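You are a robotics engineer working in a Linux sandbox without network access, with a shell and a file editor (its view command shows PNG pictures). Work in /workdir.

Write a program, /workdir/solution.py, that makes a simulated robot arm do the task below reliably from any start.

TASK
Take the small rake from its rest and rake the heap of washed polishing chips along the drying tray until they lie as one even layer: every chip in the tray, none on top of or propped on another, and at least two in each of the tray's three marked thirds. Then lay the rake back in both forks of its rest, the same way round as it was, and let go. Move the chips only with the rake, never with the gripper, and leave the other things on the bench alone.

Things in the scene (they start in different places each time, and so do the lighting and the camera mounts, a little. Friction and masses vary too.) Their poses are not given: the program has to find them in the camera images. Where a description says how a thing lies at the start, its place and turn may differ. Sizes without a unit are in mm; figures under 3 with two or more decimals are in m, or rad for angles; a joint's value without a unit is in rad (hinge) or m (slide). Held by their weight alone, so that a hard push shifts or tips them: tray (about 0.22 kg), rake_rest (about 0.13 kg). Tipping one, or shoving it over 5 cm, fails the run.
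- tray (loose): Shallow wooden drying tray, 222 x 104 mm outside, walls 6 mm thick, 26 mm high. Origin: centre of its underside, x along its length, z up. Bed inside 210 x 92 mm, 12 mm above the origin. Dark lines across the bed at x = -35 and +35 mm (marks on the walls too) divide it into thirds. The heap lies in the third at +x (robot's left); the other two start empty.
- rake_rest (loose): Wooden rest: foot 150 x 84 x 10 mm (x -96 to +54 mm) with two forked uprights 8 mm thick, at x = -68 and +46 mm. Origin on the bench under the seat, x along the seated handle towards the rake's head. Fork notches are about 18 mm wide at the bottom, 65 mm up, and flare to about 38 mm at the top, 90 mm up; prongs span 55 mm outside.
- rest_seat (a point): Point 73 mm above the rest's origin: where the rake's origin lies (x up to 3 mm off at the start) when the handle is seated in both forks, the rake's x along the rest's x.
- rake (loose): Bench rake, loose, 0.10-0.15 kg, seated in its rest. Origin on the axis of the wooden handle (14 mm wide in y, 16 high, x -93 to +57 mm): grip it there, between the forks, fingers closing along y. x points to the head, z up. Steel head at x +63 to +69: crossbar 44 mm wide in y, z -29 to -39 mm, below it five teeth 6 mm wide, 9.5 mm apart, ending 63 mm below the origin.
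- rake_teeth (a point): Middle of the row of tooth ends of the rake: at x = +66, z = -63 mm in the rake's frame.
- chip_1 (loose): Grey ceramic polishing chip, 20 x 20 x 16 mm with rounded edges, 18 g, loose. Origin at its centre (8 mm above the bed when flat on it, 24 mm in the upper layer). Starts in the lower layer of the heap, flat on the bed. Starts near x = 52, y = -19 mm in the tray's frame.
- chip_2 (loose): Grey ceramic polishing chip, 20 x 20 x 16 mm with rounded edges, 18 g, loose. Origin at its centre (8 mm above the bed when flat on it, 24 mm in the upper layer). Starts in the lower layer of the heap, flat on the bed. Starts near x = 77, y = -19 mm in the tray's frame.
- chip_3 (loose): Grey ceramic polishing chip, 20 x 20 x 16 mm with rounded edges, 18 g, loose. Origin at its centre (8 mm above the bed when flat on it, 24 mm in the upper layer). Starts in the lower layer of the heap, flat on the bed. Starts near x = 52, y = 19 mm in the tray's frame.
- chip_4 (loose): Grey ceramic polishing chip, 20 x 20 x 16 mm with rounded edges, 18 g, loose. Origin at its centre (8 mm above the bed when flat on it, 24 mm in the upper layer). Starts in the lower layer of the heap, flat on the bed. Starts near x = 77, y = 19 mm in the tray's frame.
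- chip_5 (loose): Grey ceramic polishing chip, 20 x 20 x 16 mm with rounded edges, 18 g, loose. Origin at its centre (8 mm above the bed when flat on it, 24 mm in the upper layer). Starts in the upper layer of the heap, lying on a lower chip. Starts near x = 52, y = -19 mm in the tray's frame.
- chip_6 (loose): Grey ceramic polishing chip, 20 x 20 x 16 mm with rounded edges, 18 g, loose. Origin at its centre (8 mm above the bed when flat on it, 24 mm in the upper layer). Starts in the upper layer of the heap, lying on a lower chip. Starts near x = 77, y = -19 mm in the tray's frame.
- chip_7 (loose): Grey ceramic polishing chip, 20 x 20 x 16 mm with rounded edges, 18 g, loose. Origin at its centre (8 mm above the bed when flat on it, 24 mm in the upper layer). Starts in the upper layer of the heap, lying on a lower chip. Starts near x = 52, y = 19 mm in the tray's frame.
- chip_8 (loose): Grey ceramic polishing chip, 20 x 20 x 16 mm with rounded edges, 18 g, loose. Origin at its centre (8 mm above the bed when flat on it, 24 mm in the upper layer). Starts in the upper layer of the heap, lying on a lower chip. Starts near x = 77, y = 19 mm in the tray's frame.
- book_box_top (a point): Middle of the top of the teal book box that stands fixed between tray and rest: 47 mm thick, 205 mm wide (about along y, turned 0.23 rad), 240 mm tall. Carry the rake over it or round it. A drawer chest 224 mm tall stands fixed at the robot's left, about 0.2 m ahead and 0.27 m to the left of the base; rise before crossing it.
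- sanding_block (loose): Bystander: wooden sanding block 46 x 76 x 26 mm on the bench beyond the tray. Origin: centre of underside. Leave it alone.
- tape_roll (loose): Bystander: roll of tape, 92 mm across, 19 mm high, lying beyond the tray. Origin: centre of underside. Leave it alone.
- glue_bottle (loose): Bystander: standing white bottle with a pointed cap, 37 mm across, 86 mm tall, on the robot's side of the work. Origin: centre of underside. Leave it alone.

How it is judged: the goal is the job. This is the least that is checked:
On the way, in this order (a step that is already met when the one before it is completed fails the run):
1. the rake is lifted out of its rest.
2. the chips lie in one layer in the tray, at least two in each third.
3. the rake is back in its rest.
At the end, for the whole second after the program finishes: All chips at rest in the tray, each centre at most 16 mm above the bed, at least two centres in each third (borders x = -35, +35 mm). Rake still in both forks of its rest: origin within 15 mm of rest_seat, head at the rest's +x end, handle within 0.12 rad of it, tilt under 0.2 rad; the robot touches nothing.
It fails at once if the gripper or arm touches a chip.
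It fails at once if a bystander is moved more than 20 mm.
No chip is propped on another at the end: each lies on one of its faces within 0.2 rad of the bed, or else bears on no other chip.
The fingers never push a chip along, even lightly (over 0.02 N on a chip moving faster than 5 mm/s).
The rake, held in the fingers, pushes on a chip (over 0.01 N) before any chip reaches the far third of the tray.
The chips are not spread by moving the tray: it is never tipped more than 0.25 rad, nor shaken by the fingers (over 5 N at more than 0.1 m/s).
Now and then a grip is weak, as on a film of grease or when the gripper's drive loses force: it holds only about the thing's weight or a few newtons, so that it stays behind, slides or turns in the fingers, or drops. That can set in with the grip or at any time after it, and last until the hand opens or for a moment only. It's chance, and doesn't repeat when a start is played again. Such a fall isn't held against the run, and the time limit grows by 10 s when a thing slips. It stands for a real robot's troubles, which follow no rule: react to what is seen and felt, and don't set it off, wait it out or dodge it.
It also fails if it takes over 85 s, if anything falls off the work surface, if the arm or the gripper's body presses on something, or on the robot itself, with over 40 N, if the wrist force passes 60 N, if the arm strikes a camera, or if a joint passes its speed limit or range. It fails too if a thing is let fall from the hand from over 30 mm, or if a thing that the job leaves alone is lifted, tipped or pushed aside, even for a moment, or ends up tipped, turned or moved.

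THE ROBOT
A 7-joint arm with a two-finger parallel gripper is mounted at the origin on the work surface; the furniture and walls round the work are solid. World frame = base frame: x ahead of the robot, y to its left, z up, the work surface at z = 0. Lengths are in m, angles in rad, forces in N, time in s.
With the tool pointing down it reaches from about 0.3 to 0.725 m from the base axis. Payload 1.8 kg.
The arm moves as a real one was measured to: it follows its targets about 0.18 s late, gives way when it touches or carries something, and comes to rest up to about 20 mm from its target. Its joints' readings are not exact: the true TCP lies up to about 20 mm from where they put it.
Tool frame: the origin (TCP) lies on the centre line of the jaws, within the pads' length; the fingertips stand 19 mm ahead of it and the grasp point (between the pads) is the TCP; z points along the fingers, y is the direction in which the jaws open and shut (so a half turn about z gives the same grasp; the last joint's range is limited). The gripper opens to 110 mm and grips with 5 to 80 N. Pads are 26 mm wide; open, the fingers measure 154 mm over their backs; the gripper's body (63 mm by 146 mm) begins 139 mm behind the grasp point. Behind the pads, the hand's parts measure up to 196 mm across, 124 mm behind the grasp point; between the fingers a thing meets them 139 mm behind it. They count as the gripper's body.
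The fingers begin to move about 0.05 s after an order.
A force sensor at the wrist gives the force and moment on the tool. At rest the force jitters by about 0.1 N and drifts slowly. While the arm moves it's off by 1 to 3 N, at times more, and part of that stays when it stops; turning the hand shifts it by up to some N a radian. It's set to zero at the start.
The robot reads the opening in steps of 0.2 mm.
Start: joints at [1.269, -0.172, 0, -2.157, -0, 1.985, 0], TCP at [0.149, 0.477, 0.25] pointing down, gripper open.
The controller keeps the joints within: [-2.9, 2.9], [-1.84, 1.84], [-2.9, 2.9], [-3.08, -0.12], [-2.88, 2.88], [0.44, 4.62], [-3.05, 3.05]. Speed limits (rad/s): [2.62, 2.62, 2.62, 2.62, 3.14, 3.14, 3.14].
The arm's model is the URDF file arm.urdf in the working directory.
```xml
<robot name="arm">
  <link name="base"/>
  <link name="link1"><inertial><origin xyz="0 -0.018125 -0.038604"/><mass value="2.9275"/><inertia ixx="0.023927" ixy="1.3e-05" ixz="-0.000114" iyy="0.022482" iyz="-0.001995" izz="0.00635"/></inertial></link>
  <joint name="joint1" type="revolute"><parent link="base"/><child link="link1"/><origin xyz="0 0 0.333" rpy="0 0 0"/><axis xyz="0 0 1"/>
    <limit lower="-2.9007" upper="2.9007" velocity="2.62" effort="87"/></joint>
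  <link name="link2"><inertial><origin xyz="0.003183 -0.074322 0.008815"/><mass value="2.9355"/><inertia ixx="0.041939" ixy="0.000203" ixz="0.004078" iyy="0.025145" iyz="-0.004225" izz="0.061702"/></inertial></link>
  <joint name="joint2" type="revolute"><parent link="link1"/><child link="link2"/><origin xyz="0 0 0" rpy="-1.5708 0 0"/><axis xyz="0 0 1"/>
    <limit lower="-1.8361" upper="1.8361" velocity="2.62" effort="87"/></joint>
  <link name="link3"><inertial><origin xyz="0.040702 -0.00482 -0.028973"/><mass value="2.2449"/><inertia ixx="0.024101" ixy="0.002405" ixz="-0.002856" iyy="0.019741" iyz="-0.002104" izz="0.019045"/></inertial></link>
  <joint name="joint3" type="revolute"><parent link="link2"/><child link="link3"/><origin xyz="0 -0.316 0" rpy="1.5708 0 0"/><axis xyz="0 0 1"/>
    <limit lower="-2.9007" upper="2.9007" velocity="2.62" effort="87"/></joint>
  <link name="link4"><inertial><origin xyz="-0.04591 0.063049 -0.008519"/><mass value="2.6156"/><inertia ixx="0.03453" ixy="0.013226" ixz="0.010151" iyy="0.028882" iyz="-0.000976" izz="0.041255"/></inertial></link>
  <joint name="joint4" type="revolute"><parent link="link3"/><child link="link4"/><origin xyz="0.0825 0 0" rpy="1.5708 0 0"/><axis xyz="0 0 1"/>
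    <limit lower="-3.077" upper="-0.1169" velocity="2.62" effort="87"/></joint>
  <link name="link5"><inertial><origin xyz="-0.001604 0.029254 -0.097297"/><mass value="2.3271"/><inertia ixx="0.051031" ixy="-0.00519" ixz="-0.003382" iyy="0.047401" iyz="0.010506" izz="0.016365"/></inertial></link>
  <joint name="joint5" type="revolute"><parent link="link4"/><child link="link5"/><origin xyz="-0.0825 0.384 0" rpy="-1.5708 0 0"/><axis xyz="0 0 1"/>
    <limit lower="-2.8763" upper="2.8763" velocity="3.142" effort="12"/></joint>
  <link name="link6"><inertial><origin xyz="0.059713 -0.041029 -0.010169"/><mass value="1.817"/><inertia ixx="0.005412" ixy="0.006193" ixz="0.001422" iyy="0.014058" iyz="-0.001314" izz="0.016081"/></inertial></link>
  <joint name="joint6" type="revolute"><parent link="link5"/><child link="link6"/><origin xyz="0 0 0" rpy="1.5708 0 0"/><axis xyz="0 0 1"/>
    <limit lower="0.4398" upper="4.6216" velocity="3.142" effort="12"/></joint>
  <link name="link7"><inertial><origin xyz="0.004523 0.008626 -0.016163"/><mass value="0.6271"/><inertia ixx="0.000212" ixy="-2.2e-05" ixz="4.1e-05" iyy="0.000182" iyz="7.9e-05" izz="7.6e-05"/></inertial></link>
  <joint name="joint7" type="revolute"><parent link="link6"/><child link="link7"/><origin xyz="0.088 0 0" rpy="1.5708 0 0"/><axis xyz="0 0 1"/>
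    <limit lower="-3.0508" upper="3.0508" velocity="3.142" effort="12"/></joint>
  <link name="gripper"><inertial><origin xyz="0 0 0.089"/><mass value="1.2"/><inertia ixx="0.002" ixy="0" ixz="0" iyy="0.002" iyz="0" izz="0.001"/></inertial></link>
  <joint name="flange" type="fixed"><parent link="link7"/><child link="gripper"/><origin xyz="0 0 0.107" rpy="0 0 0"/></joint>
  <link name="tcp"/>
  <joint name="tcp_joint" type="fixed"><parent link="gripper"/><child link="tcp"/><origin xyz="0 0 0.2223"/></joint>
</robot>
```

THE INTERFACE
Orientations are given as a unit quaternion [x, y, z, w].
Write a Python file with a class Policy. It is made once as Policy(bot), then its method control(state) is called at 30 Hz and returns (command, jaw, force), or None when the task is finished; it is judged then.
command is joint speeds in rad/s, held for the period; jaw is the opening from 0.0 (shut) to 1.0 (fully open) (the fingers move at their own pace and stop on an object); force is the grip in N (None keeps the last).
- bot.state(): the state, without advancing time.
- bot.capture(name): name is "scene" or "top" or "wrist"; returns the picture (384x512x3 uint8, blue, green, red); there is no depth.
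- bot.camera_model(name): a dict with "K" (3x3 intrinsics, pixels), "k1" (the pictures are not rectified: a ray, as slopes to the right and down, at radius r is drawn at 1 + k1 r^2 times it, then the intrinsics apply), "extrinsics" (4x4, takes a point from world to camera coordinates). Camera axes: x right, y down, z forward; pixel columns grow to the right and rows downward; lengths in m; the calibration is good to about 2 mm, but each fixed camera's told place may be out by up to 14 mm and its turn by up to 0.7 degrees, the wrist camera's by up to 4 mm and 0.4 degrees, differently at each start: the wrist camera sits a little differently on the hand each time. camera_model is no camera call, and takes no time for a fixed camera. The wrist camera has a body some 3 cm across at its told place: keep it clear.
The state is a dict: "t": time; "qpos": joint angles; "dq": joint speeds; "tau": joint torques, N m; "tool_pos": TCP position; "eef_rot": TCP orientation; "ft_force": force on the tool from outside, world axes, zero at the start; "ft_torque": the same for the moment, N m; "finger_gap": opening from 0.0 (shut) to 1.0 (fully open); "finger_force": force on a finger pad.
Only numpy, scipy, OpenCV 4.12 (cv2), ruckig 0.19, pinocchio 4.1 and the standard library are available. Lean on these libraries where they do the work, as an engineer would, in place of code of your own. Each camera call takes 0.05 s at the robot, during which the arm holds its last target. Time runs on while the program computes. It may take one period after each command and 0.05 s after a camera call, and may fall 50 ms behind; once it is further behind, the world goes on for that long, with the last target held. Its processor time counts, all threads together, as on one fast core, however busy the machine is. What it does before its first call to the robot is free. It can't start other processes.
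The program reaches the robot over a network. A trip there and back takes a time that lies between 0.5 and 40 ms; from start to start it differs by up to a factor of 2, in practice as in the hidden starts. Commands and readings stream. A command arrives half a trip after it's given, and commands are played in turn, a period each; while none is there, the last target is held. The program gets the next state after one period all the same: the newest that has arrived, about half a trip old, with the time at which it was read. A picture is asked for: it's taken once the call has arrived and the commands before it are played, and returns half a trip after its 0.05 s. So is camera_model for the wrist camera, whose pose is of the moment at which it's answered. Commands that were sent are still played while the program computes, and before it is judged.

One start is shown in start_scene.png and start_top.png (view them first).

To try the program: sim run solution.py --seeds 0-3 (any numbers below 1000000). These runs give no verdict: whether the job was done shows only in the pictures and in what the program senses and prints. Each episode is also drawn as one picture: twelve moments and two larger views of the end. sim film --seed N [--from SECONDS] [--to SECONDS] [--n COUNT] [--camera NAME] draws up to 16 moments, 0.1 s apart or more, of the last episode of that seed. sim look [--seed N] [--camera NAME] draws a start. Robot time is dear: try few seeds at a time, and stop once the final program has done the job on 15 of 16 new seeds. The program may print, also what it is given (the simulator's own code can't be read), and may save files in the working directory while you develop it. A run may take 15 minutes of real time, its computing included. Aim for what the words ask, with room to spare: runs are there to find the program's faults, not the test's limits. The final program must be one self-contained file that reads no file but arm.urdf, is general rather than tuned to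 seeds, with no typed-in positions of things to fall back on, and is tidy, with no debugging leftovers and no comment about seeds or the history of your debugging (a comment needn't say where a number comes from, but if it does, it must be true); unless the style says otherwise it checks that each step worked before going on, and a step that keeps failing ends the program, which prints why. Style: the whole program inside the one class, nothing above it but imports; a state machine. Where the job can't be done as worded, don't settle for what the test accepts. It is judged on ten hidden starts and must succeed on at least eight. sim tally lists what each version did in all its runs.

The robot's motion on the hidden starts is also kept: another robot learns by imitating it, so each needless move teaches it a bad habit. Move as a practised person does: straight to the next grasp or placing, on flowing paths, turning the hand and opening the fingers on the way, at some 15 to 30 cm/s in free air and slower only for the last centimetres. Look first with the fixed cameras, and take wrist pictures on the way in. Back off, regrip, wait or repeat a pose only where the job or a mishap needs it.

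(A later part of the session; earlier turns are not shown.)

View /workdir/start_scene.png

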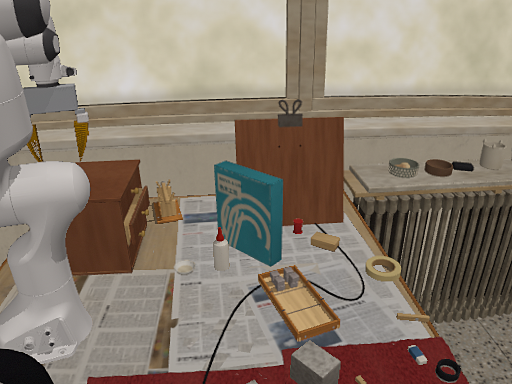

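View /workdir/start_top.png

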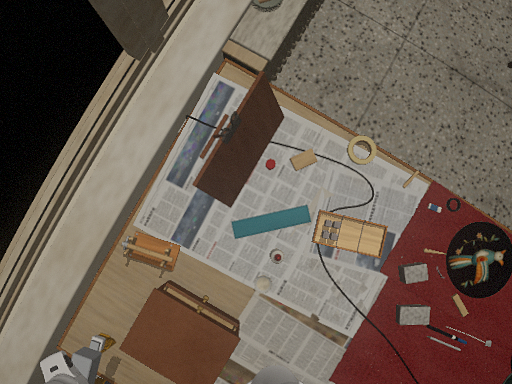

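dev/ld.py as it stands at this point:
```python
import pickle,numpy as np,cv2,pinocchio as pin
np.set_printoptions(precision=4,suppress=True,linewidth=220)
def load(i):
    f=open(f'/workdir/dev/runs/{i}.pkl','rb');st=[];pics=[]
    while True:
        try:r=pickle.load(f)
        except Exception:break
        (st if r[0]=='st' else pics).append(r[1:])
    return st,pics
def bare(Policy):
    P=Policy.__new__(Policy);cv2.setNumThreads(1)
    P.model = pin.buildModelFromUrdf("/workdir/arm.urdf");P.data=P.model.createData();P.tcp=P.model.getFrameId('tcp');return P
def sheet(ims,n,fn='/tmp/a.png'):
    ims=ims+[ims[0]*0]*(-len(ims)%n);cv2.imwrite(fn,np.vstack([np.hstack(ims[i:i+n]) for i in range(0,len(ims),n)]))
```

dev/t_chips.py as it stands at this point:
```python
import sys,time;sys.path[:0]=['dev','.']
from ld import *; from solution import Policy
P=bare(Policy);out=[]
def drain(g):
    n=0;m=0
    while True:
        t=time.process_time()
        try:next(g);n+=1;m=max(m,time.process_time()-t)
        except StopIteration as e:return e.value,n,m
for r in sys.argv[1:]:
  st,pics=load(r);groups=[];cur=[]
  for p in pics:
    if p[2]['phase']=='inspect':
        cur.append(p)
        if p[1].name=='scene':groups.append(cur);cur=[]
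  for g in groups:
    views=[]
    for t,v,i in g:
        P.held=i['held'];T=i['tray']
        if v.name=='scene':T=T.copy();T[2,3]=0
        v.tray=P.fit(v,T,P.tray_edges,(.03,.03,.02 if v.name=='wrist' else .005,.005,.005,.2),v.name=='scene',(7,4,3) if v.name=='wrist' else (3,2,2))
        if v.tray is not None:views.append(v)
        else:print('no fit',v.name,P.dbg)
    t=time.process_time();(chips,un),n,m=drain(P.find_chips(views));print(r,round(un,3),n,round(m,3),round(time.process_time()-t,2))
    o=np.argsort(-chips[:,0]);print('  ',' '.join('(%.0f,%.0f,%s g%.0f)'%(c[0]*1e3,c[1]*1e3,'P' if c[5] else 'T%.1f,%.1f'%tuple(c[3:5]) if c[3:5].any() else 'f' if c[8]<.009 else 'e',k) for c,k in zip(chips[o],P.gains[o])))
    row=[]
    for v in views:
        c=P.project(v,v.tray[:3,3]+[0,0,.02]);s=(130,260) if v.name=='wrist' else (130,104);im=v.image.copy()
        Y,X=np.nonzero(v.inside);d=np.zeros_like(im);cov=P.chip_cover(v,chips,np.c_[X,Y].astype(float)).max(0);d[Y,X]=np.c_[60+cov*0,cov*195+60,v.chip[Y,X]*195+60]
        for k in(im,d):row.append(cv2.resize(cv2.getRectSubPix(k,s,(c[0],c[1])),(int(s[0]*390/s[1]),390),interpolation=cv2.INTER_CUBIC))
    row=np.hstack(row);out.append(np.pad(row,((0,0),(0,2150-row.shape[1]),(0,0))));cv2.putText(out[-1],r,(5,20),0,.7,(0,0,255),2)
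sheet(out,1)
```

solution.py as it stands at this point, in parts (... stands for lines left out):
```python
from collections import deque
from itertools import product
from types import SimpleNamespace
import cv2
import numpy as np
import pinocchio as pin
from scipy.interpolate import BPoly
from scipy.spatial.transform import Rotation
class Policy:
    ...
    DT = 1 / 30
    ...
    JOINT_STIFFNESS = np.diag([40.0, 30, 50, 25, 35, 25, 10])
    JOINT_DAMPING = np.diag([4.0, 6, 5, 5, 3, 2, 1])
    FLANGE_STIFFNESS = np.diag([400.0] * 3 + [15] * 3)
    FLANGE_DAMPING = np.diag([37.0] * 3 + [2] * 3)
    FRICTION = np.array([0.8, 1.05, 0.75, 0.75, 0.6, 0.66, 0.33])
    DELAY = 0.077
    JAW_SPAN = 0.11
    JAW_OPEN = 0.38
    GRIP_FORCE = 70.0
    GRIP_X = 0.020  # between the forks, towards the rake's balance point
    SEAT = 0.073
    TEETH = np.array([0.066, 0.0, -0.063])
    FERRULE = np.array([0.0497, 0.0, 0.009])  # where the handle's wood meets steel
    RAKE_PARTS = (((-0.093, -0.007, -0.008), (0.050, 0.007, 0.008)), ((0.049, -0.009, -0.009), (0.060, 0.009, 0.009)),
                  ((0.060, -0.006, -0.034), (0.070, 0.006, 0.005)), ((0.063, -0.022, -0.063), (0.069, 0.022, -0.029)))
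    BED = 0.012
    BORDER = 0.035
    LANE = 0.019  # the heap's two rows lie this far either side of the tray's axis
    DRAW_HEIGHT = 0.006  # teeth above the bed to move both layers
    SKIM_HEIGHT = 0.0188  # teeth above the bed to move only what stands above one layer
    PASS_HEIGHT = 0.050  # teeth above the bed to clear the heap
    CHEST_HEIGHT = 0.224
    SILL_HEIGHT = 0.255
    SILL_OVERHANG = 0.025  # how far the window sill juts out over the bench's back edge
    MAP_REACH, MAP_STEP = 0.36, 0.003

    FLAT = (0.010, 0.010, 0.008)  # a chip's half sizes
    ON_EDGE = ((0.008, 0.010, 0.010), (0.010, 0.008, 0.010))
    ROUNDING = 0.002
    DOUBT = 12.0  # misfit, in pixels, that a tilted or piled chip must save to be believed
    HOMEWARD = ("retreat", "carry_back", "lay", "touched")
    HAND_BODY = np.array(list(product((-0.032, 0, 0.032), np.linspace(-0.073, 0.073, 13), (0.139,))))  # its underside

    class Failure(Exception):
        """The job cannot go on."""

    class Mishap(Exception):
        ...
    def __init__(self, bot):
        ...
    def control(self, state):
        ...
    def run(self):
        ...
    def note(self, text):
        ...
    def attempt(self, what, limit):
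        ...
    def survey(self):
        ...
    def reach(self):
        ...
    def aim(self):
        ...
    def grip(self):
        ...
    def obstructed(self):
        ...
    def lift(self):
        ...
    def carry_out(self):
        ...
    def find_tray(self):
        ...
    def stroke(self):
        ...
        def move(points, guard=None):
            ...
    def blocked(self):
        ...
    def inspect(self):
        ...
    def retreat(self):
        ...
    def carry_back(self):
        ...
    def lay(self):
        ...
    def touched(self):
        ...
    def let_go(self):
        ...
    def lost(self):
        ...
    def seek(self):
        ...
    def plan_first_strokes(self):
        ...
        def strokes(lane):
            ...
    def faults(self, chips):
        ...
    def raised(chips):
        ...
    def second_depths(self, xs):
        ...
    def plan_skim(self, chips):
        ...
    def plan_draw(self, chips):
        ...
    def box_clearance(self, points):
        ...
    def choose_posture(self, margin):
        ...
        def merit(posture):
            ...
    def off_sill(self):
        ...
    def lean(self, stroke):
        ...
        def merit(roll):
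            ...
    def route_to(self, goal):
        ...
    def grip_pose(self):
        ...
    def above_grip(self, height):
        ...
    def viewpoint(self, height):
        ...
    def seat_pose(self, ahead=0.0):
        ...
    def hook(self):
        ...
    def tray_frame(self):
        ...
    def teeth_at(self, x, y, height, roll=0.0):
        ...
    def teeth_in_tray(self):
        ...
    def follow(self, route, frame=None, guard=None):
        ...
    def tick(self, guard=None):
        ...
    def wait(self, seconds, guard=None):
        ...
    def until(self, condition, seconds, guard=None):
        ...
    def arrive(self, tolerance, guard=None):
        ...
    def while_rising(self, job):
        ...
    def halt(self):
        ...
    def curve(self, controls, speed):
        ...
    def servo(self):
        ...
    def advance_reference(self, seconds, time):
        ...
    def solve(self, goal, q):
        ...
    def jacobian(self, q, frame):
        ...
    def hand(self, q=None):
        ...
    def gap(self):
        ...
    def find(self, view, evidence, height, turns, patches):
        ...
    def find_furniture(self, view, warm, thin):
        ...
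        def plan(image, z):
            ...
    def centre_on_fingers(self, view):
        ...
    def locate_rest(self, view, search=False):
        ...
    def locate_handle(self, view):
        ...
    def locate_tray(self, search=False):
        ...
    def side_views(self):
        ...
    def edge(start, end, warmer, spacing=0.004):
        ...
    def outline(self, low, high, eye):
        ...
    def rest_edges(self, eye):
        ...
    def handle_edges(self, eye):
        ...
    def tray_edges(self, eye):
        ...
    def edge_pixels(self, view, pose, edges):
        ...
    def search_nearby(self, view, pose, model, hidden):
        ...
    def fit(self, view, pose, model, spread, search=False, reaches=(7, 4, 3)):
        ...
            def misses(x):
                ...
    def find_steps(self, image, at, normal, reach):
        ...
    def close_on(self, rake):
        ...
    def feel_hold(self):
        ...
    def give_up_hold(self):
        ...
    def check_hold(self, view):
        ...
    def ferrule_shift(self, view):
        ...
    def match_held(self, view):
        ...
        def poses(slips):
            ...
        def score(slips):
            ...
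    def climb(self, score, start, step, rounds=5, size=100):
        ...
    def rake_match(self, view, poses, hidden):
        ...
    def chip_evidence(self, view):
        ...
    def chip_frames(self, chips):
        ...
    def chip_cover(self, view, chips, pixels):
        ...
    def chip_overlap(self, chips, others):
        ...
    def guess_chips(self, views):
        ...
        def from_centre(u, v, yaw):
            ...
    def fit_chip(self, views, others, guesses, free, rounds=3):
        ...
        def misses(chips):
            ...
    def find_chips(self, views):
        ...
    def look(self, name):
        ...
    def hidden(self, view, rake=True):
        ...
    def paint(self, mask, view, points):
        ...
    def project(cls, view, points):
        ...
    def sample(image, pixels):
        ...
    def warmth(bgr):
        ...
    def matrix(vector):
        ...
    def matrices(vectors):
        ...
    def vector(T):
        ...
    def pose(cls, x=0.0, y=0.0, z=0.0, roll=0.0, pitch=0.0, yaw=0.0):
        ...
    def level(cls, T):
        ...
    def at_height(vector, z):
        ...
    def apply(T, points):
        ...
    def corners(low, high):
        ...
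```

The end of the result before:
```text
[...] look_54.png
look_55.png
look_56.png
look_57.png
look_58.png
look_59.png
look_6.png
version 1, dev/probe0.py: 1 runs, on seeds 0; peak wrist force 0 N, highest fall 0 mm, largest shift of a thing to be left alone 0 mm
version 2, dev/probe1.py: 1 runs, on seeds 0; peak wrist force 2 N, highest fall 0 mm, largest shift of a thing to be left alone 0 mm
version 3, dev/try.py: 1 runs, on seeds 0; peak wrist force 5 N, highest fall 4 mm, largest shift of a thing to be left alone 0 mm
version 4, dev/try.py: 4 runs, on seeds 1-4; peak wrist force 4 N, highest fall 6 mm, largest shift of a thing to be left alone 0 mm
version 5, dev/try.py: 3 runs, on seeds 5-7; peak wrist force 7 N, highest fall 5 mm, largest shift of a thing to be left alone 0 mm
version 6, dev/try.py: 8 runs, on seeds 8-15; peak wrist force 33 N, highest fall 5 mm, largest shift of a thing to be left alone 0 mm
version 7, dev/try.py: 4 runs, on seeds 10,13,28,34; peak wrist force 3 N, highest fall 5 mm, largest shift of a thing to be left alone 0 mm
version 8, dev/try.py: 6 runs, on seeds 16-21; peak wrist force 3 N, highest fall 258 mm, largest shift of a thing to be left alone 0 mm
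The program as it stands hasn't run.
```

```bash
cd /workdir && sed -n 654,672p solution.py; echo ......; cat -n solution.py | sed -n 900,1200p; cat dev/inject.py
```

```bash
cd /workdir && cat > dev/last.py <<'E'
import sys;sys.path[:0]=['dev','.']
from ld import *
ims=[]
for r in sys.argv[1:]:
    st,pics=load(r)
    for t,v,i in pics[-3:]: 
        im=v.image.copy();cv2.putText(im,r+' '+v.name,(5,20),0,.6,(0,0,255),2);ims.append(im)
sheet(ims,3)
E
python3 dev/last.py 60d 13b c8c acb
```

View /tmp/a.png

```text
        _, angle, distance = max(lines)
        self.sill_normal, self.sill_distance = np.array([np.cos(angle), np.sin(angle), 0]), distance - self.SILL_OVERHANG

    def centre_on_fingers(self, view):
        """Correct the wrist camera's sideways mounting error by where it sees the two fingertips."""
        image = view.image.astype(np.float32)
        yellow = (image[..., 1] - image[..., 0]) / (image.sum(2) + 12)
        X, across = np.mgrid[-0.004:0.0041:0.001, -0.010:0.0101:0.0002]
        offset = 0.0
        for side in (-1, 1):
            tip = np.dstack([X, side * (view.gap / 2 + across), np.full_like(X, -0.019)])
            profile = self.sample(yellow, self.project(view, self.apply(view.hand, tip))).mean(0)
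            offset += side * across[0, 5 + np.argmax(profile[10:] - profile[:-10])] / 2
        self.hand_eye = self.hand_eye @ self.pose(y=np.clip(offset, -0.005, 0.005))

    def locate_rest(self, view, search=False):
        """Measure the rest in a wrist view. True if that worked."""
        rest = self.fit(view, self.rest, self.rest_edges, (0.03, 0.03, 0.02, 0.002, 0.002, 0.2), search)
        self.rest = self.rest if rest is None else rest
......
   900	        turn = poses[:, :3, :3].transpose(0, 2, 1)
   901	        world = points @ turn + poses[:, None, :3, 3]
   902	        at = self.project(view, world)
   903	        axis = self.project(view, world + 0.001 * axes / np.linalg.norm(axes, axis=1, keepdims=True) @ turn) - at
   904	        axis /= np.linalg.norm(axis, axis=2, keepdims=True) + 1e-9
   905	        out = across * axis[..., ::-1] * (1, -1) + along * axis
   906	        at = at + out * radius * view.K[0, 0] / self.apply(view.T, world)[..., 2:]
   907	        image = view.image.astype(np.float32)
   908	        inner, outer = self.sample(image, at - 1.5 * out), self.sample(image, at + 1.5 * out)
   909	        contrast = (abs(inner - outer).sum(2) / (inner + outer + 5).sum(2) / 0.25
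   910	                    + abs(self.warmth(inner) - self.warmth(outer)) / 0.12)
   911	        wood = np.clip((self.warmth(inner) - 0.06) / 0.06, 0, 1)
   912	        right = np.where(points[:, 0] < 0.049, wood, 1 - wood)
   913	        return np.where(self.sample(hidden, at) > 0, 0.3, right * (0.3 + np.tanh(contrast)) / 1.3).mean(1)
   914	
   915	    # ------------------------------------------------------------------ the chips
   916	    # A chip is a row (x, y, yaw, roll, pitch, lift, half sizes) in the tray's frame; lift is its lowest point's height.
   917	
   918	    def chip_evidence(self, view):
   919	        """Pixels that look into the tray, and for each how surely it shows a chip and not wood (0 to 1)."""
   920	        blank = np.zeros(view.image.shape[:2], np.uint8)
   921	        inside = self.paint(blank.copy(), view, self.apply(view.tray, self.corners((-0.105, -0.046, 0.026), (0.105, 0.046, 0.026))))
   922	        for x in (-self.BORDER, self.BORDER):
   923	            self.paint(blank, view, self.apply(view.tray, self.corners((x - 0.0017, -0.046, self.BED), (x + 0.0017, 0.046, self.BED))))
   924	        inside = (inside > 0) & (blank == 0) & (self.hidden(view) == 0)
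   925	        image = view.image.astype(np.float32)
   926	        blue, green, red = cv2.split(cv2.GaussianBlur(image, (0, 0), 0.8) if view.name == "wrist" else image)
   927	        yellow = (0.15 * red + 0.85 * green - blue) / (blue + green + red + 12)
   928	        grey = min(np.percentile(yellow[inside], 6), 0.035)
   929	        wood = np.clip(cv2.dilate(yellow, np.ones((7, 7))), grey + 0.04, max(np.median(yellow[inside]), grey + 0.04))
   930	        chip = np.clip(((wood - yellow) / (wood - grey) - 0.15) / 0.7, 0, 1)
   931	        return chip, inside
   932	
   933	    def chip_frames(self, chips):
   934	        """The chips' centres and turns."""
   935	        turn = Rotation.from_euler("xyz", chips[:, [3, 4, 2]]).as_matrix()
   936	        height = (abs(turn[:, 2]) * (chips[:, 6:] - self.ROUNDING)).sum(1) + self.ROUNDING
   937	        return np.c_[chips[:, :2], self.BED + chips[:, 5] + height], turn
   938	
   939	    def chip_cover(self, view, chips, pixels):
   940	        """How far each chip's silhouette covers each pixel (0 to 1)."""
   941	        centre, turn = self.chip_frames(chips)
   942	        arms = (turn * (chips[:, None, 6:] - self.ROUNDING)).transpose(0, 2, 1)
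   943	        drawn = self.project(view, self.apply(view.tray, centre[:, None] + np.concatenate([arms, -arms], 1)))
   944	        at, arms = drawn.mean(1), (drawn[:, :3] - drawn[:, 3:]) / 2
   945	        sides = np.array([[1, 0, 0], [0, 1, 0], [0, 0, 1], [1, 1, 0], [1, -1, 0]]) @ arms
   946	        normals = sides[..., ::-1] * (1, -1) / (np.linalg.norm(sides, axis=2, keepdims=True) + 1e-9)
   947	        reach = (abs(normals @ arms.transpose(0, 2, 1)).sum(2)
   948	                 + self.ROUNDING * view.K[0, 0] / self.apply(view.T @ view.tray, centre)[:, 2:])
   949	        outside = (abs(normals @ pixels.T - normals @ at[..., None]) - reach[..., None]).max(1)
   950	        return np.clip(0.38 - outside / (3.0 if view.name == "wrist" else 1.5), 0, 1)
   951	
   952	    def chip_overlap(self, chips, others):
   953	        """How deep each chip is in each of the others; negative for a gap."""
   954	        (centre, turn), (other_centre, other_turn) = self.chip_frames(chips), self.chip_frames(others)
   955	        apart = other_centre - centre[:, None]
   956	        cosines = abs(np.einsum("aij,bik->abjk", turn, other_turn))
   957	        own, other = chips[:, None, 6:] - self.ROUNDING, others[None, :, 6:] - self.ROUNDING
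   958	        along_own = own + (cosines * other[:, :, None]).sum(3) - abs(np.einsum("abi,aij->abj", apart, turn))
   959	        along_other = other + (cosines * own[..., None]).sum(2) - abs(np.einsum("abi,bij->abj", apart, other_turn))
   960	        return np.minimum(along_own, along_other).min(2) + 2 * self.ROUNDING
   961	
   962	    def guess_chips(self, views):
   963	        """Eight flat chips laid one by one on the best-matching places of a plan of the bed."""
   964	        step = 0.0015
   965	        X, Y = np.mgrid[-0.12:0.12:step, -0.06:0.06:step]
   966	        total, count = np.zeros((2, *X.shape), np.float32)
   967	        for view in views:
   968	            at = self.project(view, self.apply(view.tray, np.dstack([X, Y, np.full_like(X, self.BED + 0.011)])))
   969	            seen = self.sample(view.inside.astype(np.float32), at) * (1.0 if view.name == "wrist" else 0.15)
   970	            total, count = total + seen * (2 * self.sample(view.chip, at) - 1), count + seen
   971	        plan = np.where((abs(X) < 0.105) & (abs(Y) < 0.046), total / (count + 0.1), -1).astype(np.float32)
   972	
   973	        def from_centre(u, v, yaw):
   974	            return np.maximum(abs(u * np.cos(yaw) + v * np.sin(yaw)), abs(v * np.cos(yaw) - u * np.sin(yaw)))
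   975	        yaws = np.arange(-0.75, 0.75, 0.25)
   976	        kernels = [np.interp(from_centre(*np.mgrid[-11:12, -11:12] * step, yaw), (0.0085, 0.011, 0.013, 0.014), (1, -0.4, -0.4, 0))
   977	                   for yaw in yaws]
   978	        chips = []
   979	        for _ in range(8):
   980	            scores = np.array([cv2.filter2D(plan, -1, kernel) for kernel in kernels])
   981	            k, i, j = np.unravel_index(scores.argmax(), scores.shape)
   982	            chips.append([X[i, j], Y[i, j], yaws[k], 0, 0, 0, *self.FLAT])
   983	            plan[from_centre(X - X[i, j], Y - Y[i, j], yaws[k]) < 0.0095] = -0.5
   984	        return np.array(chips)
   985	
   986	    def fit_chip(self, views, others, guesses, free, rounds=3):
   987	        """Refine several guesses at one chip against the silhouettes, the others held. Returns them and their misfits."""
   988	        near = []
   989	        for view in views:
   990	            at = self.project(view, self.apply(view.tray, self.chip_frames(guesses)[0]))
   991	            reach = 0.021 * view.K[0, 0] / (view.T @ view.tray)[2, 3]
   992	            pick = (abs(view.pixels - at[:, None]) < reach).all(2).any(0)
   993	            near.append((view, view.pixels[pick], view.seen[pick], self.chip_cover(view, others, view.pixels[pick]).max(0)))
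   994	
   995	        def misses(chips):
   996	            parts = [np.maximum(self.chip_cover(view, chips, pixels), covered) - seen for view, pixels, seen, covered in near]
   997	            return np.hstack(parts + [1000 * np.maximum(self.chip_overlap(chips, others) - 0.0005, 0)])
   998	        steps = np.eye(9)[:free] * (0.0003, 0.0003, 0.03, 0.03, 0.03, 0, 0, 0, 0)
   999	        for _ in range(rounds if free else 0):
  1000	            miss = misses((guesses[:, None] + np.vstack([np.zeros(9), steps])).reshape(-1, 9)).reshape(len(guesses), free + 1, -1)
  1001	            J = miss[:, 1:] - miss[:, :1]
  1002	            change = np.linalg.solve(J @ J.transpose(0, 2, 1) + 0.05 * np.eye(free), -J @ miss[:, 0, :, None])[..., 0]
  1003	            guesses = guesses + np.clip(change, -8, 8) @ steps
  1004	        return guesses, (misses(guesses) ** 2).sum(1)
  1005	
  1006	    def find_chips(self, views):
  1007	        """Fit eight chips to the views, a little each period. Returns them and the share of chip pixels left unexplained."""
  1008	        for view in views:
  1009	            view.chip, view.inside = self.chip_evidence(view)
  1010	            stride = 2 if view.name == "wrist" else 1
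  1011	            rows, columns = stride * np.array(np.nonzero(view.inside[::stride, ::stride]))
  1012	            view.pixels, view.seen = np.c_[columns, rows].astype(float), view.chip[rows, columns]
  1013	        yield
  1014	        chips = self.guess_chips(views)
  1015	        yield
  1016	        for sweep, i in product(range(3), range(8)):
  1017	            others = np.delete(chips, i, 0)
  1018	            guesses = np.array([np.r_[chips[i, :6], size] for size in (self.FLAT, *self.ON_EDGE)])
  1019	            guesses, misfit = self.fit_chip(views, others, guesses if sweep else guesses[:1], 3, 2)
  1020	            chips[i] = guesses[misfit.argmin()]
  1021	            if i % 4 == 3:
  1022	                yield
  1023	        self.gains = np.zeros(8)
  1024	        for i in np.arange(8)[::-1]:
  1025	            others = np.delete(chips, i, 0)
  1026	            if self.chip_overlap(chips[i:i + 1], others).max() < -0.006:
  1027	                continue
  1028	            piled = np.c_[others[:, :3], np.tile((0, 0, 0.016, *self.FLAT), (7, 1))]
  1029	            piled = piled[self.fit_chip(views, others, piled, 0)[1].argmin()]
  1030	            tilted = [np.r_[chips[i, :3], roll, pitch, 0, self.FLAT] for roll, pitch in ((0.6, 0), (-0.6, 0), (0, 0.6), (0, -0.6))]
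  1031	            guesses = np.vstack([self.fit_chip(views, others, np.array(tilted), 5)[0], self.fit_chip(views, others, piled[None], 3)[0]])
  1032	            guesses, misfit = self.fit_chip(views, others, np.vstack([chips[i], guesses]), 0)
  1033	            self.gains[i] = misfit[0] - misfit[1:].min()
  1034	            misfit[1:] += self.DOUBT
  1035	            chips[i] = guesses[misfit.argmin()]
  1036	            yield
  1037	        unexplained = sum(((self.chip_cover(v, chips, v.pixels).max(0) - v.seen) ** 2).sum() for v in views)
  1038	        return chips, unexplained / sum(v.seen.sum() for v in views)
  1039	
  1040	    # ------------------------------------------------------------------ pictures
  1041	
  1042	    def look(self, name):
  1043	        """Take a picture. It shows the moment at which the call began, so the hand's pose is traced back to it."""
  1044	        before = self.bot.state()
  1045	        image = self.bot.capture(name)
  1046	        after = self.state = self.bot.state()
  1047	        back = 0.05 / max(after["t"] - before["t"], 0.05)
  1048	        hand = self.hand(after["qpos"] + back * (before["qpos"] - after["qpos"]))
  1049	        camera = self.cameras[name]
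  1050	        T = self.hand_eye @ np.linalg.inv(hand) if name == "wrist" else camera["extrinsics"]
  1051	        return SimpleNamespace(name=name, image=image, K=camera["K"], k1=camera["k1"], T=T, hand=hand, gap=self.gap())
  1052	
  1053	    def hidden(self, view, rake=True):
  1054	        """Mask of the picture's border and of what the fingers and the held rake cover."""
  1055	        mask = np.pad(np.zeros(np.subtract(view.image.shape[:2], 4), np.uint8), 2, constant_values=1)
  1056	        solids = [np.array([(x, side * (view.gap / 2 + y), z)
  1057	                            for z, half, depth in ((-0.019, 0.008, 0.003), (0.04, 0.013, 0.024), (0.11, 0.015, 0.036))
  1058	                            for x in (-half, half) for y in (0, depth)]) for side in (-1, 1)]
  1059	        if rake and self.held is not None:
  1060	            solids += [self.apply(self.held, self.corners(*part)) for part in self.RAKE_PARTS]
  1061	        for solid in solids:
  1062	            self.paint(mask, view, self.apply(view.hand, solid))
  1063	        return cv2.dilate(mask, np.ones((7, 7), np.uint8))
  1064	
  1065	    def paint(self, mask, view, points):
  1066	        cv2.fillConvexPoly(mask, cv2.convexHull(np.round(self.project(view, points) * 8).astype(np.int32)), 1, shift=3)
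  1067	        return mask
  1068	
  1069	    @classmethod
  1070	    def project(cls, view, points):
  1071	        seen = cls.apply(view.T, points)
  1072	        slope = seen[..., :2] / np.maximum(seen[..., 2:], 0.01)
  1073	        r2 = np.minimum((slope * slope).sum(-1, keepdims=True), 1.5)
  1074	        return slope * (1 + view.k1 * r2) * np.diag(view.K)[:2] + view.K[:2, 2]
  1075	
  1076	    @staticmethod
  1077	    def sample(image, pixels):
  1078	        return cv2.remap(image, pixels.astype(np.float32), None, cv2.INTER_LINEAR, borderMode=cv2.BORDER_REPLICATE)
  1079	
  1080	    @staticmethod
  1081	    def warmth(bgr):
  1082	        """Red less blue as a share of brightness: high on wood, near zero on paper, steel and chips, even in shadow."""
  1083	        blue, green, red = np.moveaxis(bgr.astype(np.float32), -1, 0)
  1084	        return (red - blue) / (blue + green + red + 12)
  1085	
  1086	    # ------------------------------------------------------------------ geometry
  1087	
  1088	    @staticmethod
  1089	    def matrix(vector):
  1090	        T = np.eye(4)
  1091	        T[:3, :3], T[:3, 3] = pin.rpy.rpyToMatrix(np.array(vector[3:], float)), vector[:3]
  1092	        return T
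  1093	
  1094	    @staticmethod
  1095	    def matrices(vectors):
  1096	        T = np.tile(np.eye(4), (len(vectors), 1, 1))
  1097	        T[:, :3, :3], T[:, :3, 3] = Rotation.from_euler("xyz", vectors[:, 3:]).as_matrix(), vectors[:, :3]
  1098	        return T
  1099	
  1100	    @staticmethod
  1101	    def vector(T):
  1102	        return np.r_[T[:3, 3], pin.rpy.matrixToRpy(T[:3, :3])]
  1103	
  1104	    @classmethod
  1105	    def pose(cls, x=0.0, y=0.0, z=0.0, roll=0.0, pitch=0.0, yaw=0.0):
  1106	        return cls.matrix([x, y, z, roll, pitch, yaw])
  1107	
  1108	    @classmethod
  1109	    def level(cls, T):
  1110	        return cls.pose(*T[:3, 3], yaw=cls.vector(T)[5])
  1111	
  1112	    @staticmethod
  1113	    def at_height(vector, z):
  1114	        return np.r_[vector[:2], z, vector[3:]]
  1115	
  1116	    @staticmethod
  1117	    def apply(T, points):
  1118	        return points @ T[:3, :3].T + T[:3, 3]
  1119	
  1120	    @staticmethod
  1121	    def corners(low, high):
  1122	        return np.array(list(product(*zip(low, high))))

_Logged = Policy
class Policy(_Logged):
    def __init__(s, bot):
        super().__init__(bot)
        for k in range(99):
            try: open(f'dev/slot/{k}', 'x'); break
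            except FileExistsError: pass
        s._inj = PLAN[k % len(PLAN)]; s._t0 = None; s._over = False; print('INJECT', s._inj)
    def control(s, st):
        r = super().control(st)
        if r is None: return r
        phase, delay, force, jaw = s._inj
        if s._t0 is None and s.phase == phase: s._t0 = st['t'] + delay
        if s._t0 is not None and st['t'] > s._t0 and not s._over:
            s._over = s.jaw > 0
            if not s._over: return r[0], jaw if st['t'] < s._t0 + .3 else 0., force
        return r
```

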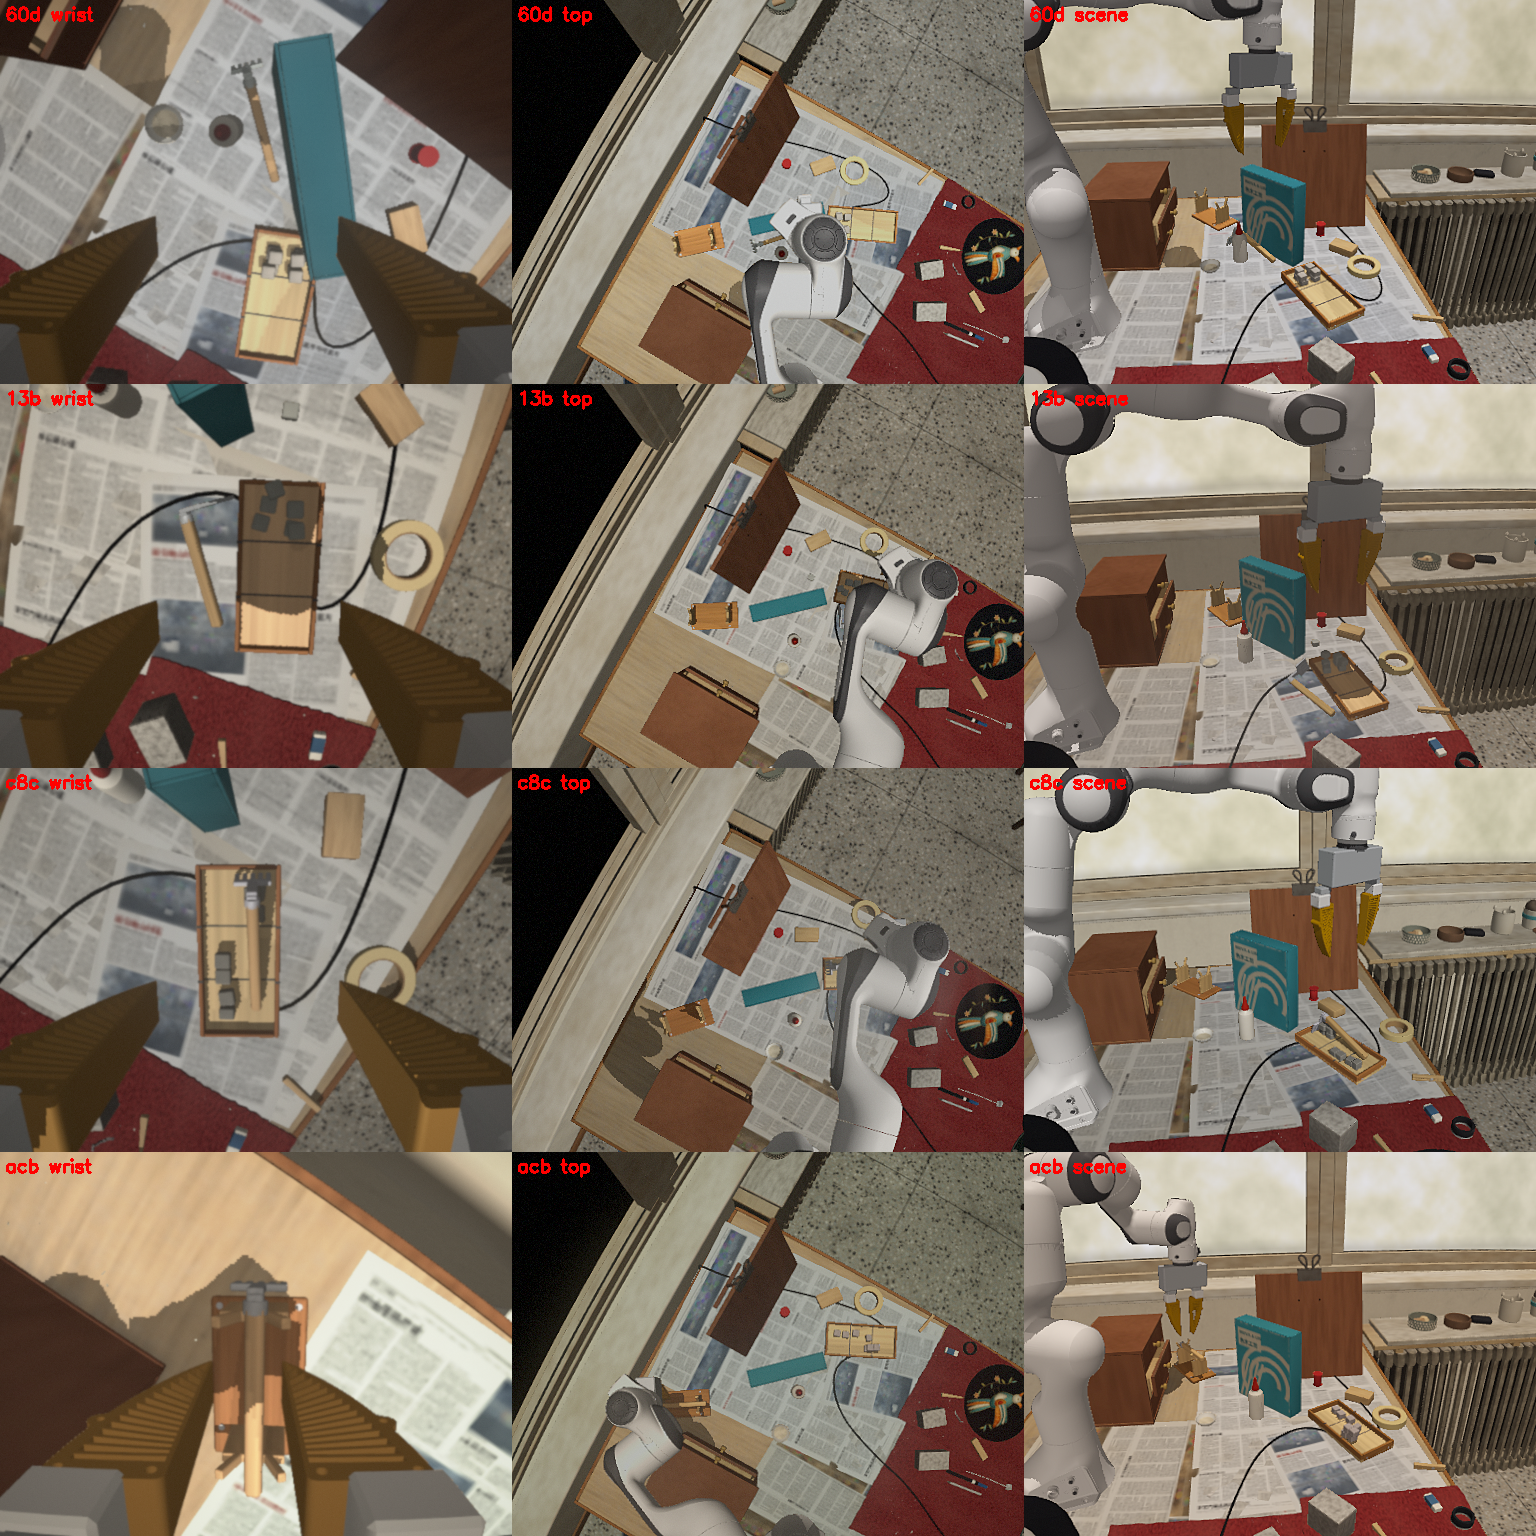

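```bash
cd /workdir && OMP_NUM_THREADS=1 python3 dev/t_chips.py acb
```

View /tmp/a.png

```text
acb 0.176 15 0.038 0.22
   (85,-21,T0.4,-0.0 g47) (66,-16,e g4) (50,-12,e g-33) (46,-22,e g-80) (10,23,f g4) (-10,20,P g50) (-10,21,f g-1) (-48,16,e g0)
acb 0.055 13 0.036 0.19
   (78,-18,f g0) (51,-15,f g0) (20,-21,f g-1) (14,23,e g-20) (3,22,e g8) (2,-8,e g-27) (-12,21,f g-0) (-43,-5,e g0)
acb 0.033 12 0.037 0.17
   (78,-18,f g0) (51,-15,f g0) (20,-22,f g0) (-18,23,e g-10) (-21,-9,e g0) (-30,21,P g12) (-33,22,e g-12) (-48,22,e g-6)
```

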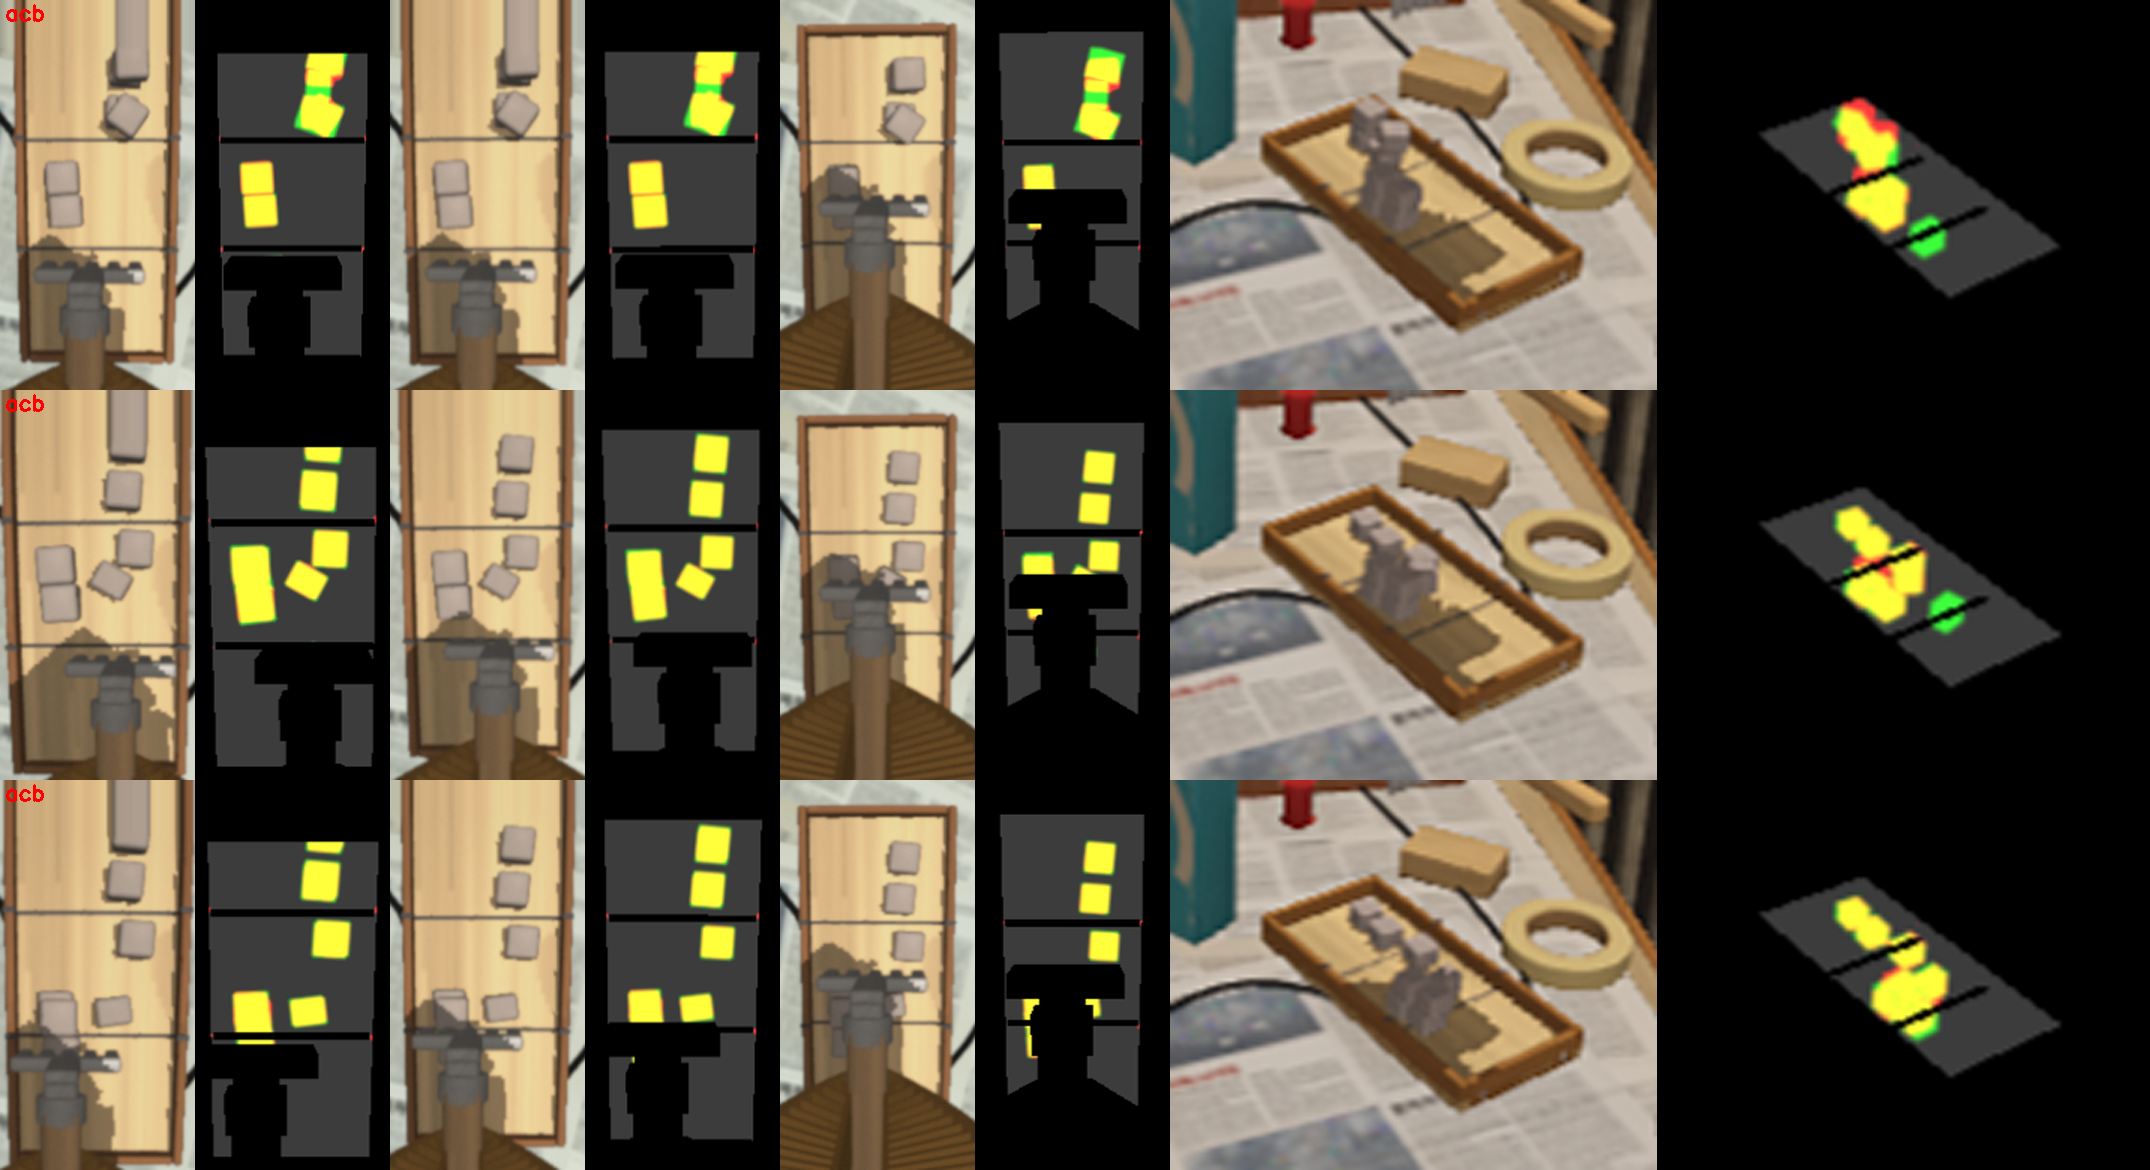

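```bash
cd /workdir && cp solution.py dev/v8.py && python3 - <<'E'
s=open('solution.py').read()
a=s.index('    def find_chips(self, views):');b=s.index('    # ------------------------------------------------------------------ pictures')
new='''    def chips_misfit(self, views, chips):
        """In pixels: what the chips leave unexplained in the views, plus a charge for overlapping and for being raised."""
        overlap = np.triu(np.maximum(self.chip_overlap(chips, chips) - 0.001, 0), 1)
        return (sum(((self.chip_cover(v, chips, v.pixels).max(0) - v.seen) ** 2).sum() for v in views)
                + ((self.FIRMNESS * overlap) ** 2).sum() + self.DOUBT * self.raised(chips).sum())

    def pile_on(self, views, chips):
        """One more chip, on top of whichever of these it fits best."""
        piled = np.c_[chips[:, :3], np.tile((0, 0, 0.016, *self.FLAT), (len(chips), 1))]
        return piled[self.fit_chip(views, chips, piled, 0)[1].argmin()]

    def settle(self, views, chips):
        """Refine the chips in turn, each lying flat or on edge, a few each period."""
        for sweep, i in product(range(3), range(len(chips))):
            sizes = (self.FLAT, *self.ON_EDGE) if sweep and not chips[i, 5] else (self.FLAT,)
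            guesses = np.array([np.r_[chips[i, :6], size] for size in sizes])
            guesses, misfit = self.fit_chip(views, np.delete(chips, i, 0), guesses, 3, 2)
            chips[i] = guesses[misfit.argmin()]
            if i % 4 == 3:
                yield
        return chips

    def find_chips(self, views):
        """Fit eight chips to the views, a little each period. Returns them and the share of them left unexplained."""
        for view in views:
            view.chip, view.inside = self.chip_evidence(view)
            stride = 2 if view.name == "wrist" else 1
            rows, columns = stride * np.array(np.nonzero(view.inside[::stride, ::stride]))
            view.pixels, view.seen = np.c_[columns, rows].astype(float), view.chip[rows, columns]
        area = sum(view.seen.sum() for view in views)
        yield
        places, best, least = self.guess_chips(views), None, np.inf
        yield
        for on_bed in range(8, 3, -1):
            chips = places[:on_bed].copy()
            while len(chips) < 8:
                chips = np.vstack([chips, self.pile_on(views, chips)])
            chips = yield from self.settle(views, chips)
            misfit = self.chips_misfit(views, chips)
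            if misfit < least:
                best, least = chips, misfit
            elif least < self.GOOD * area:
                break
        for i in np.flatnonzero(best[:, 5] == 0)[::-1]:
            others = np.delete(best, i, 0)
            if self.chip_overlap(best[i:i + 1], others).max() > -0.006:
                tilted = np.array([np.r_[best[i, :3], roll, pitch, 0, self.FLAT]
                                   for roll, pitch in ((0.6, 0), (-0.6, 0), (0, 0.6), (0, -0.6))])
                guesses = np.vstack([best[i], self.fit_chip(views, others, tilted, 5)[0]])
                best[i] = guesses[np.argmin(self.fit_chip(views, others, guesses, 0)[1] + self.DOUBT * self.raised(guesses))]
                yield
        return best, self.chips_misfit(views, best) / area

'''
s=s[:a]+new+s[b:]
s=s.replace("[1000 * np.maximum(self.chip_overlap(chips, others) - 0.0005, 0)]","[self.FIRMNESS * np.maximum(self.chip_overlap(chips, others) - 0.001, 0)]")
s=s.replace('''    HOMEWARD =''','''    FIRMNESS = 2000.0
    GOOD = 0.04
    HOMEWARD =''')
open('solution.py','w').write(s)
t=open('dev/t_chips.py').read()
t=t.replace("for c,k in zip(chips[o],P.gains[o])","for c,k in zip(chips[o],o*0)")
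open('dev/t_chips.py','w').write(t)
E
OMP_NUM_THREADS=1 python3 dev/t_chips.py 02f 05f 173 2ae 348 39e 4dc 6e8 792 83b 897 952 c02 f3a f48 acb 2>&1 | sed 's/ g0//g'
```

```text
02f 0.04 40 0.039 0.47
   (78,-19,T-0.0,-0.1) (53,-18,T-0.0,-0.1) (29,-15,e) (13,-13,e) (-5,20,f) (-25,17,f) (-54,23,f) (-73,23,e)
05f 0.032 22 0.037 0.27
   (77,-21,f) (54,-21,T-0.0,-0.0) (26,-19,e) (11,-12,e) (-6,20,f) (-24,21,f) (-47,15,e) (-64,17,e)
173 0.024 22 0.037 0.26
   (77,-18,f) (52,-21,T-0.0,-0.0) (30,-22,e) (14,-20,e) (-3,18,f) (-23,17,f) (-52,20,f) (-71,22,e)
2ae 0.086 38 0.038 0.43
   (77,-18,f) (54,-22,f) (15,-24,f) (-6,22,f) (-15,-24,e) (-25,19,f) (-78,22,e) (-98,26,e)
348 0.017 22 0.038 0.25
   (77,-17,f) (53,-17,f) (28,-19,e) (13,-11,e) (-6,17,f) (-26,23,f) (-55,19,f) (-74,18,f)
39e 0.026 22 0.038 0.26
   (78,-21,f) (53,-15,T-0.0,-0.1) (23,-19,e) (10,-11,e) (-3,23,f) (-22,25,f) (-43,24,e) (-62,16,e)
4dc 0.029 22 0.037 0.26
   (78,-17,T-0.1,-0.1) (52,-16,T-0.0,-0.1) (27,-16,e) (10,-12,e) (-5,23,f) (-24,24,f) (-51,20,e) (-66,23,e)
6e8 0.023 22 0.037 0.26
   (78,-22,f) (53,-21,f) (26,-18,e) (11,-17,e) (-4,21,f) (-23,18,f) (-51,17,f) (-71,18,e)
792 0.059 40 0.037 0.49
   (78,-19,T-0.0,-0.0) (53,-15,T-0.0,-0.0) (27,-18,e) (12,-15,e) (-4,23,f) (-24,18,f) (-47,22,e) (-67,20,e)
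83b 0.02 22 0.037 0.26
   (78,-22,f) (52,-19,f) (28,-22,e) (12,-25,e) (-3,24,f) (-23,23,f) (-53,20,f) (-71,20,e)
897 0.038 25 0.038 0.31
   (78,-15,f) (14,-19,f) (-1,24,T0.1,-0.1) (-14,-19,T-0.0,0.0) (-17,-19,P) (-20,25,T0.1,-0.1) (-47,23,f) (-67,25,e)
897 0.034 20 0.036 0.23
   (78,-15,f) (14,-19,f) (-1,24,f) (-14,-20,f) (-21,25,T0.1,-0.0) (-37,-20,e) (-47,23,f) (-67,24,e)
897 0.034 21 0.037 0.25
   (78,-15,f) (44,-19,T0.0,0.0) (25,-20,e) (8,-21,f) (-1,24,f) (-20,25,T0.1,-0.0) (-47,23,f) (-67,25,e)
952 0.029 22 0.039 0.25
   (77,-21,T0.0,-0.2) (52,-15,f) (18,-14,T-0.1,0.0) (1,-10,e) (-13,20,f) (-33,17,f) (-77,22,e) (-94,19,e)
c02 0.031 22 0.037 0.25
   (76,20,f) (52,17,T0.0,-0.0) (26,21,e) (12,8,e) (-8,-15,f) (-28,-17,f) (-54,-18,f) (-78,-14,e)
f3a 0.022 22 0.039 0.26
   (78,-18,f) (53,-20,f) (29,-15,e) (13,-14,e) (-2,21,T0.0,-0.1) (-21,18,f) (-42,17,e) (-60,18,f)
f48 0.024 22 0.038 0.26
   (77,-18,T-0.1,-0.0) (53,-18,T-0.1,-0.1) (28,-18,T-0.1,0.0) (9,-22,e) (-5,16,f) (-25,23,f) (-50,15,e) (-66,16,e)
acb 0.05 36 0.037 0.49
   (78,-20,P) (78,-18,f) (51,-15,T0.1,-0.0) (47,-18,P) (10,21,P) (9,23,f) (-10,20,P) (-11,21,f)
acb 0.031 30 0.036 0.38
   (78,-18,f) (51,-15,f) (20,-21,f) (10,21,P) (9,23,f) (2,-8,e) (-10,19,P) (-11,21,f)
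acb 0.039 28 0.037 0.36
   (78,-18,f) (51,-15,f) (20,-22,f) (-19,24,f) (-21,-9,e) (-22,22,P) (-40,21,f) (-41,20,P)
```

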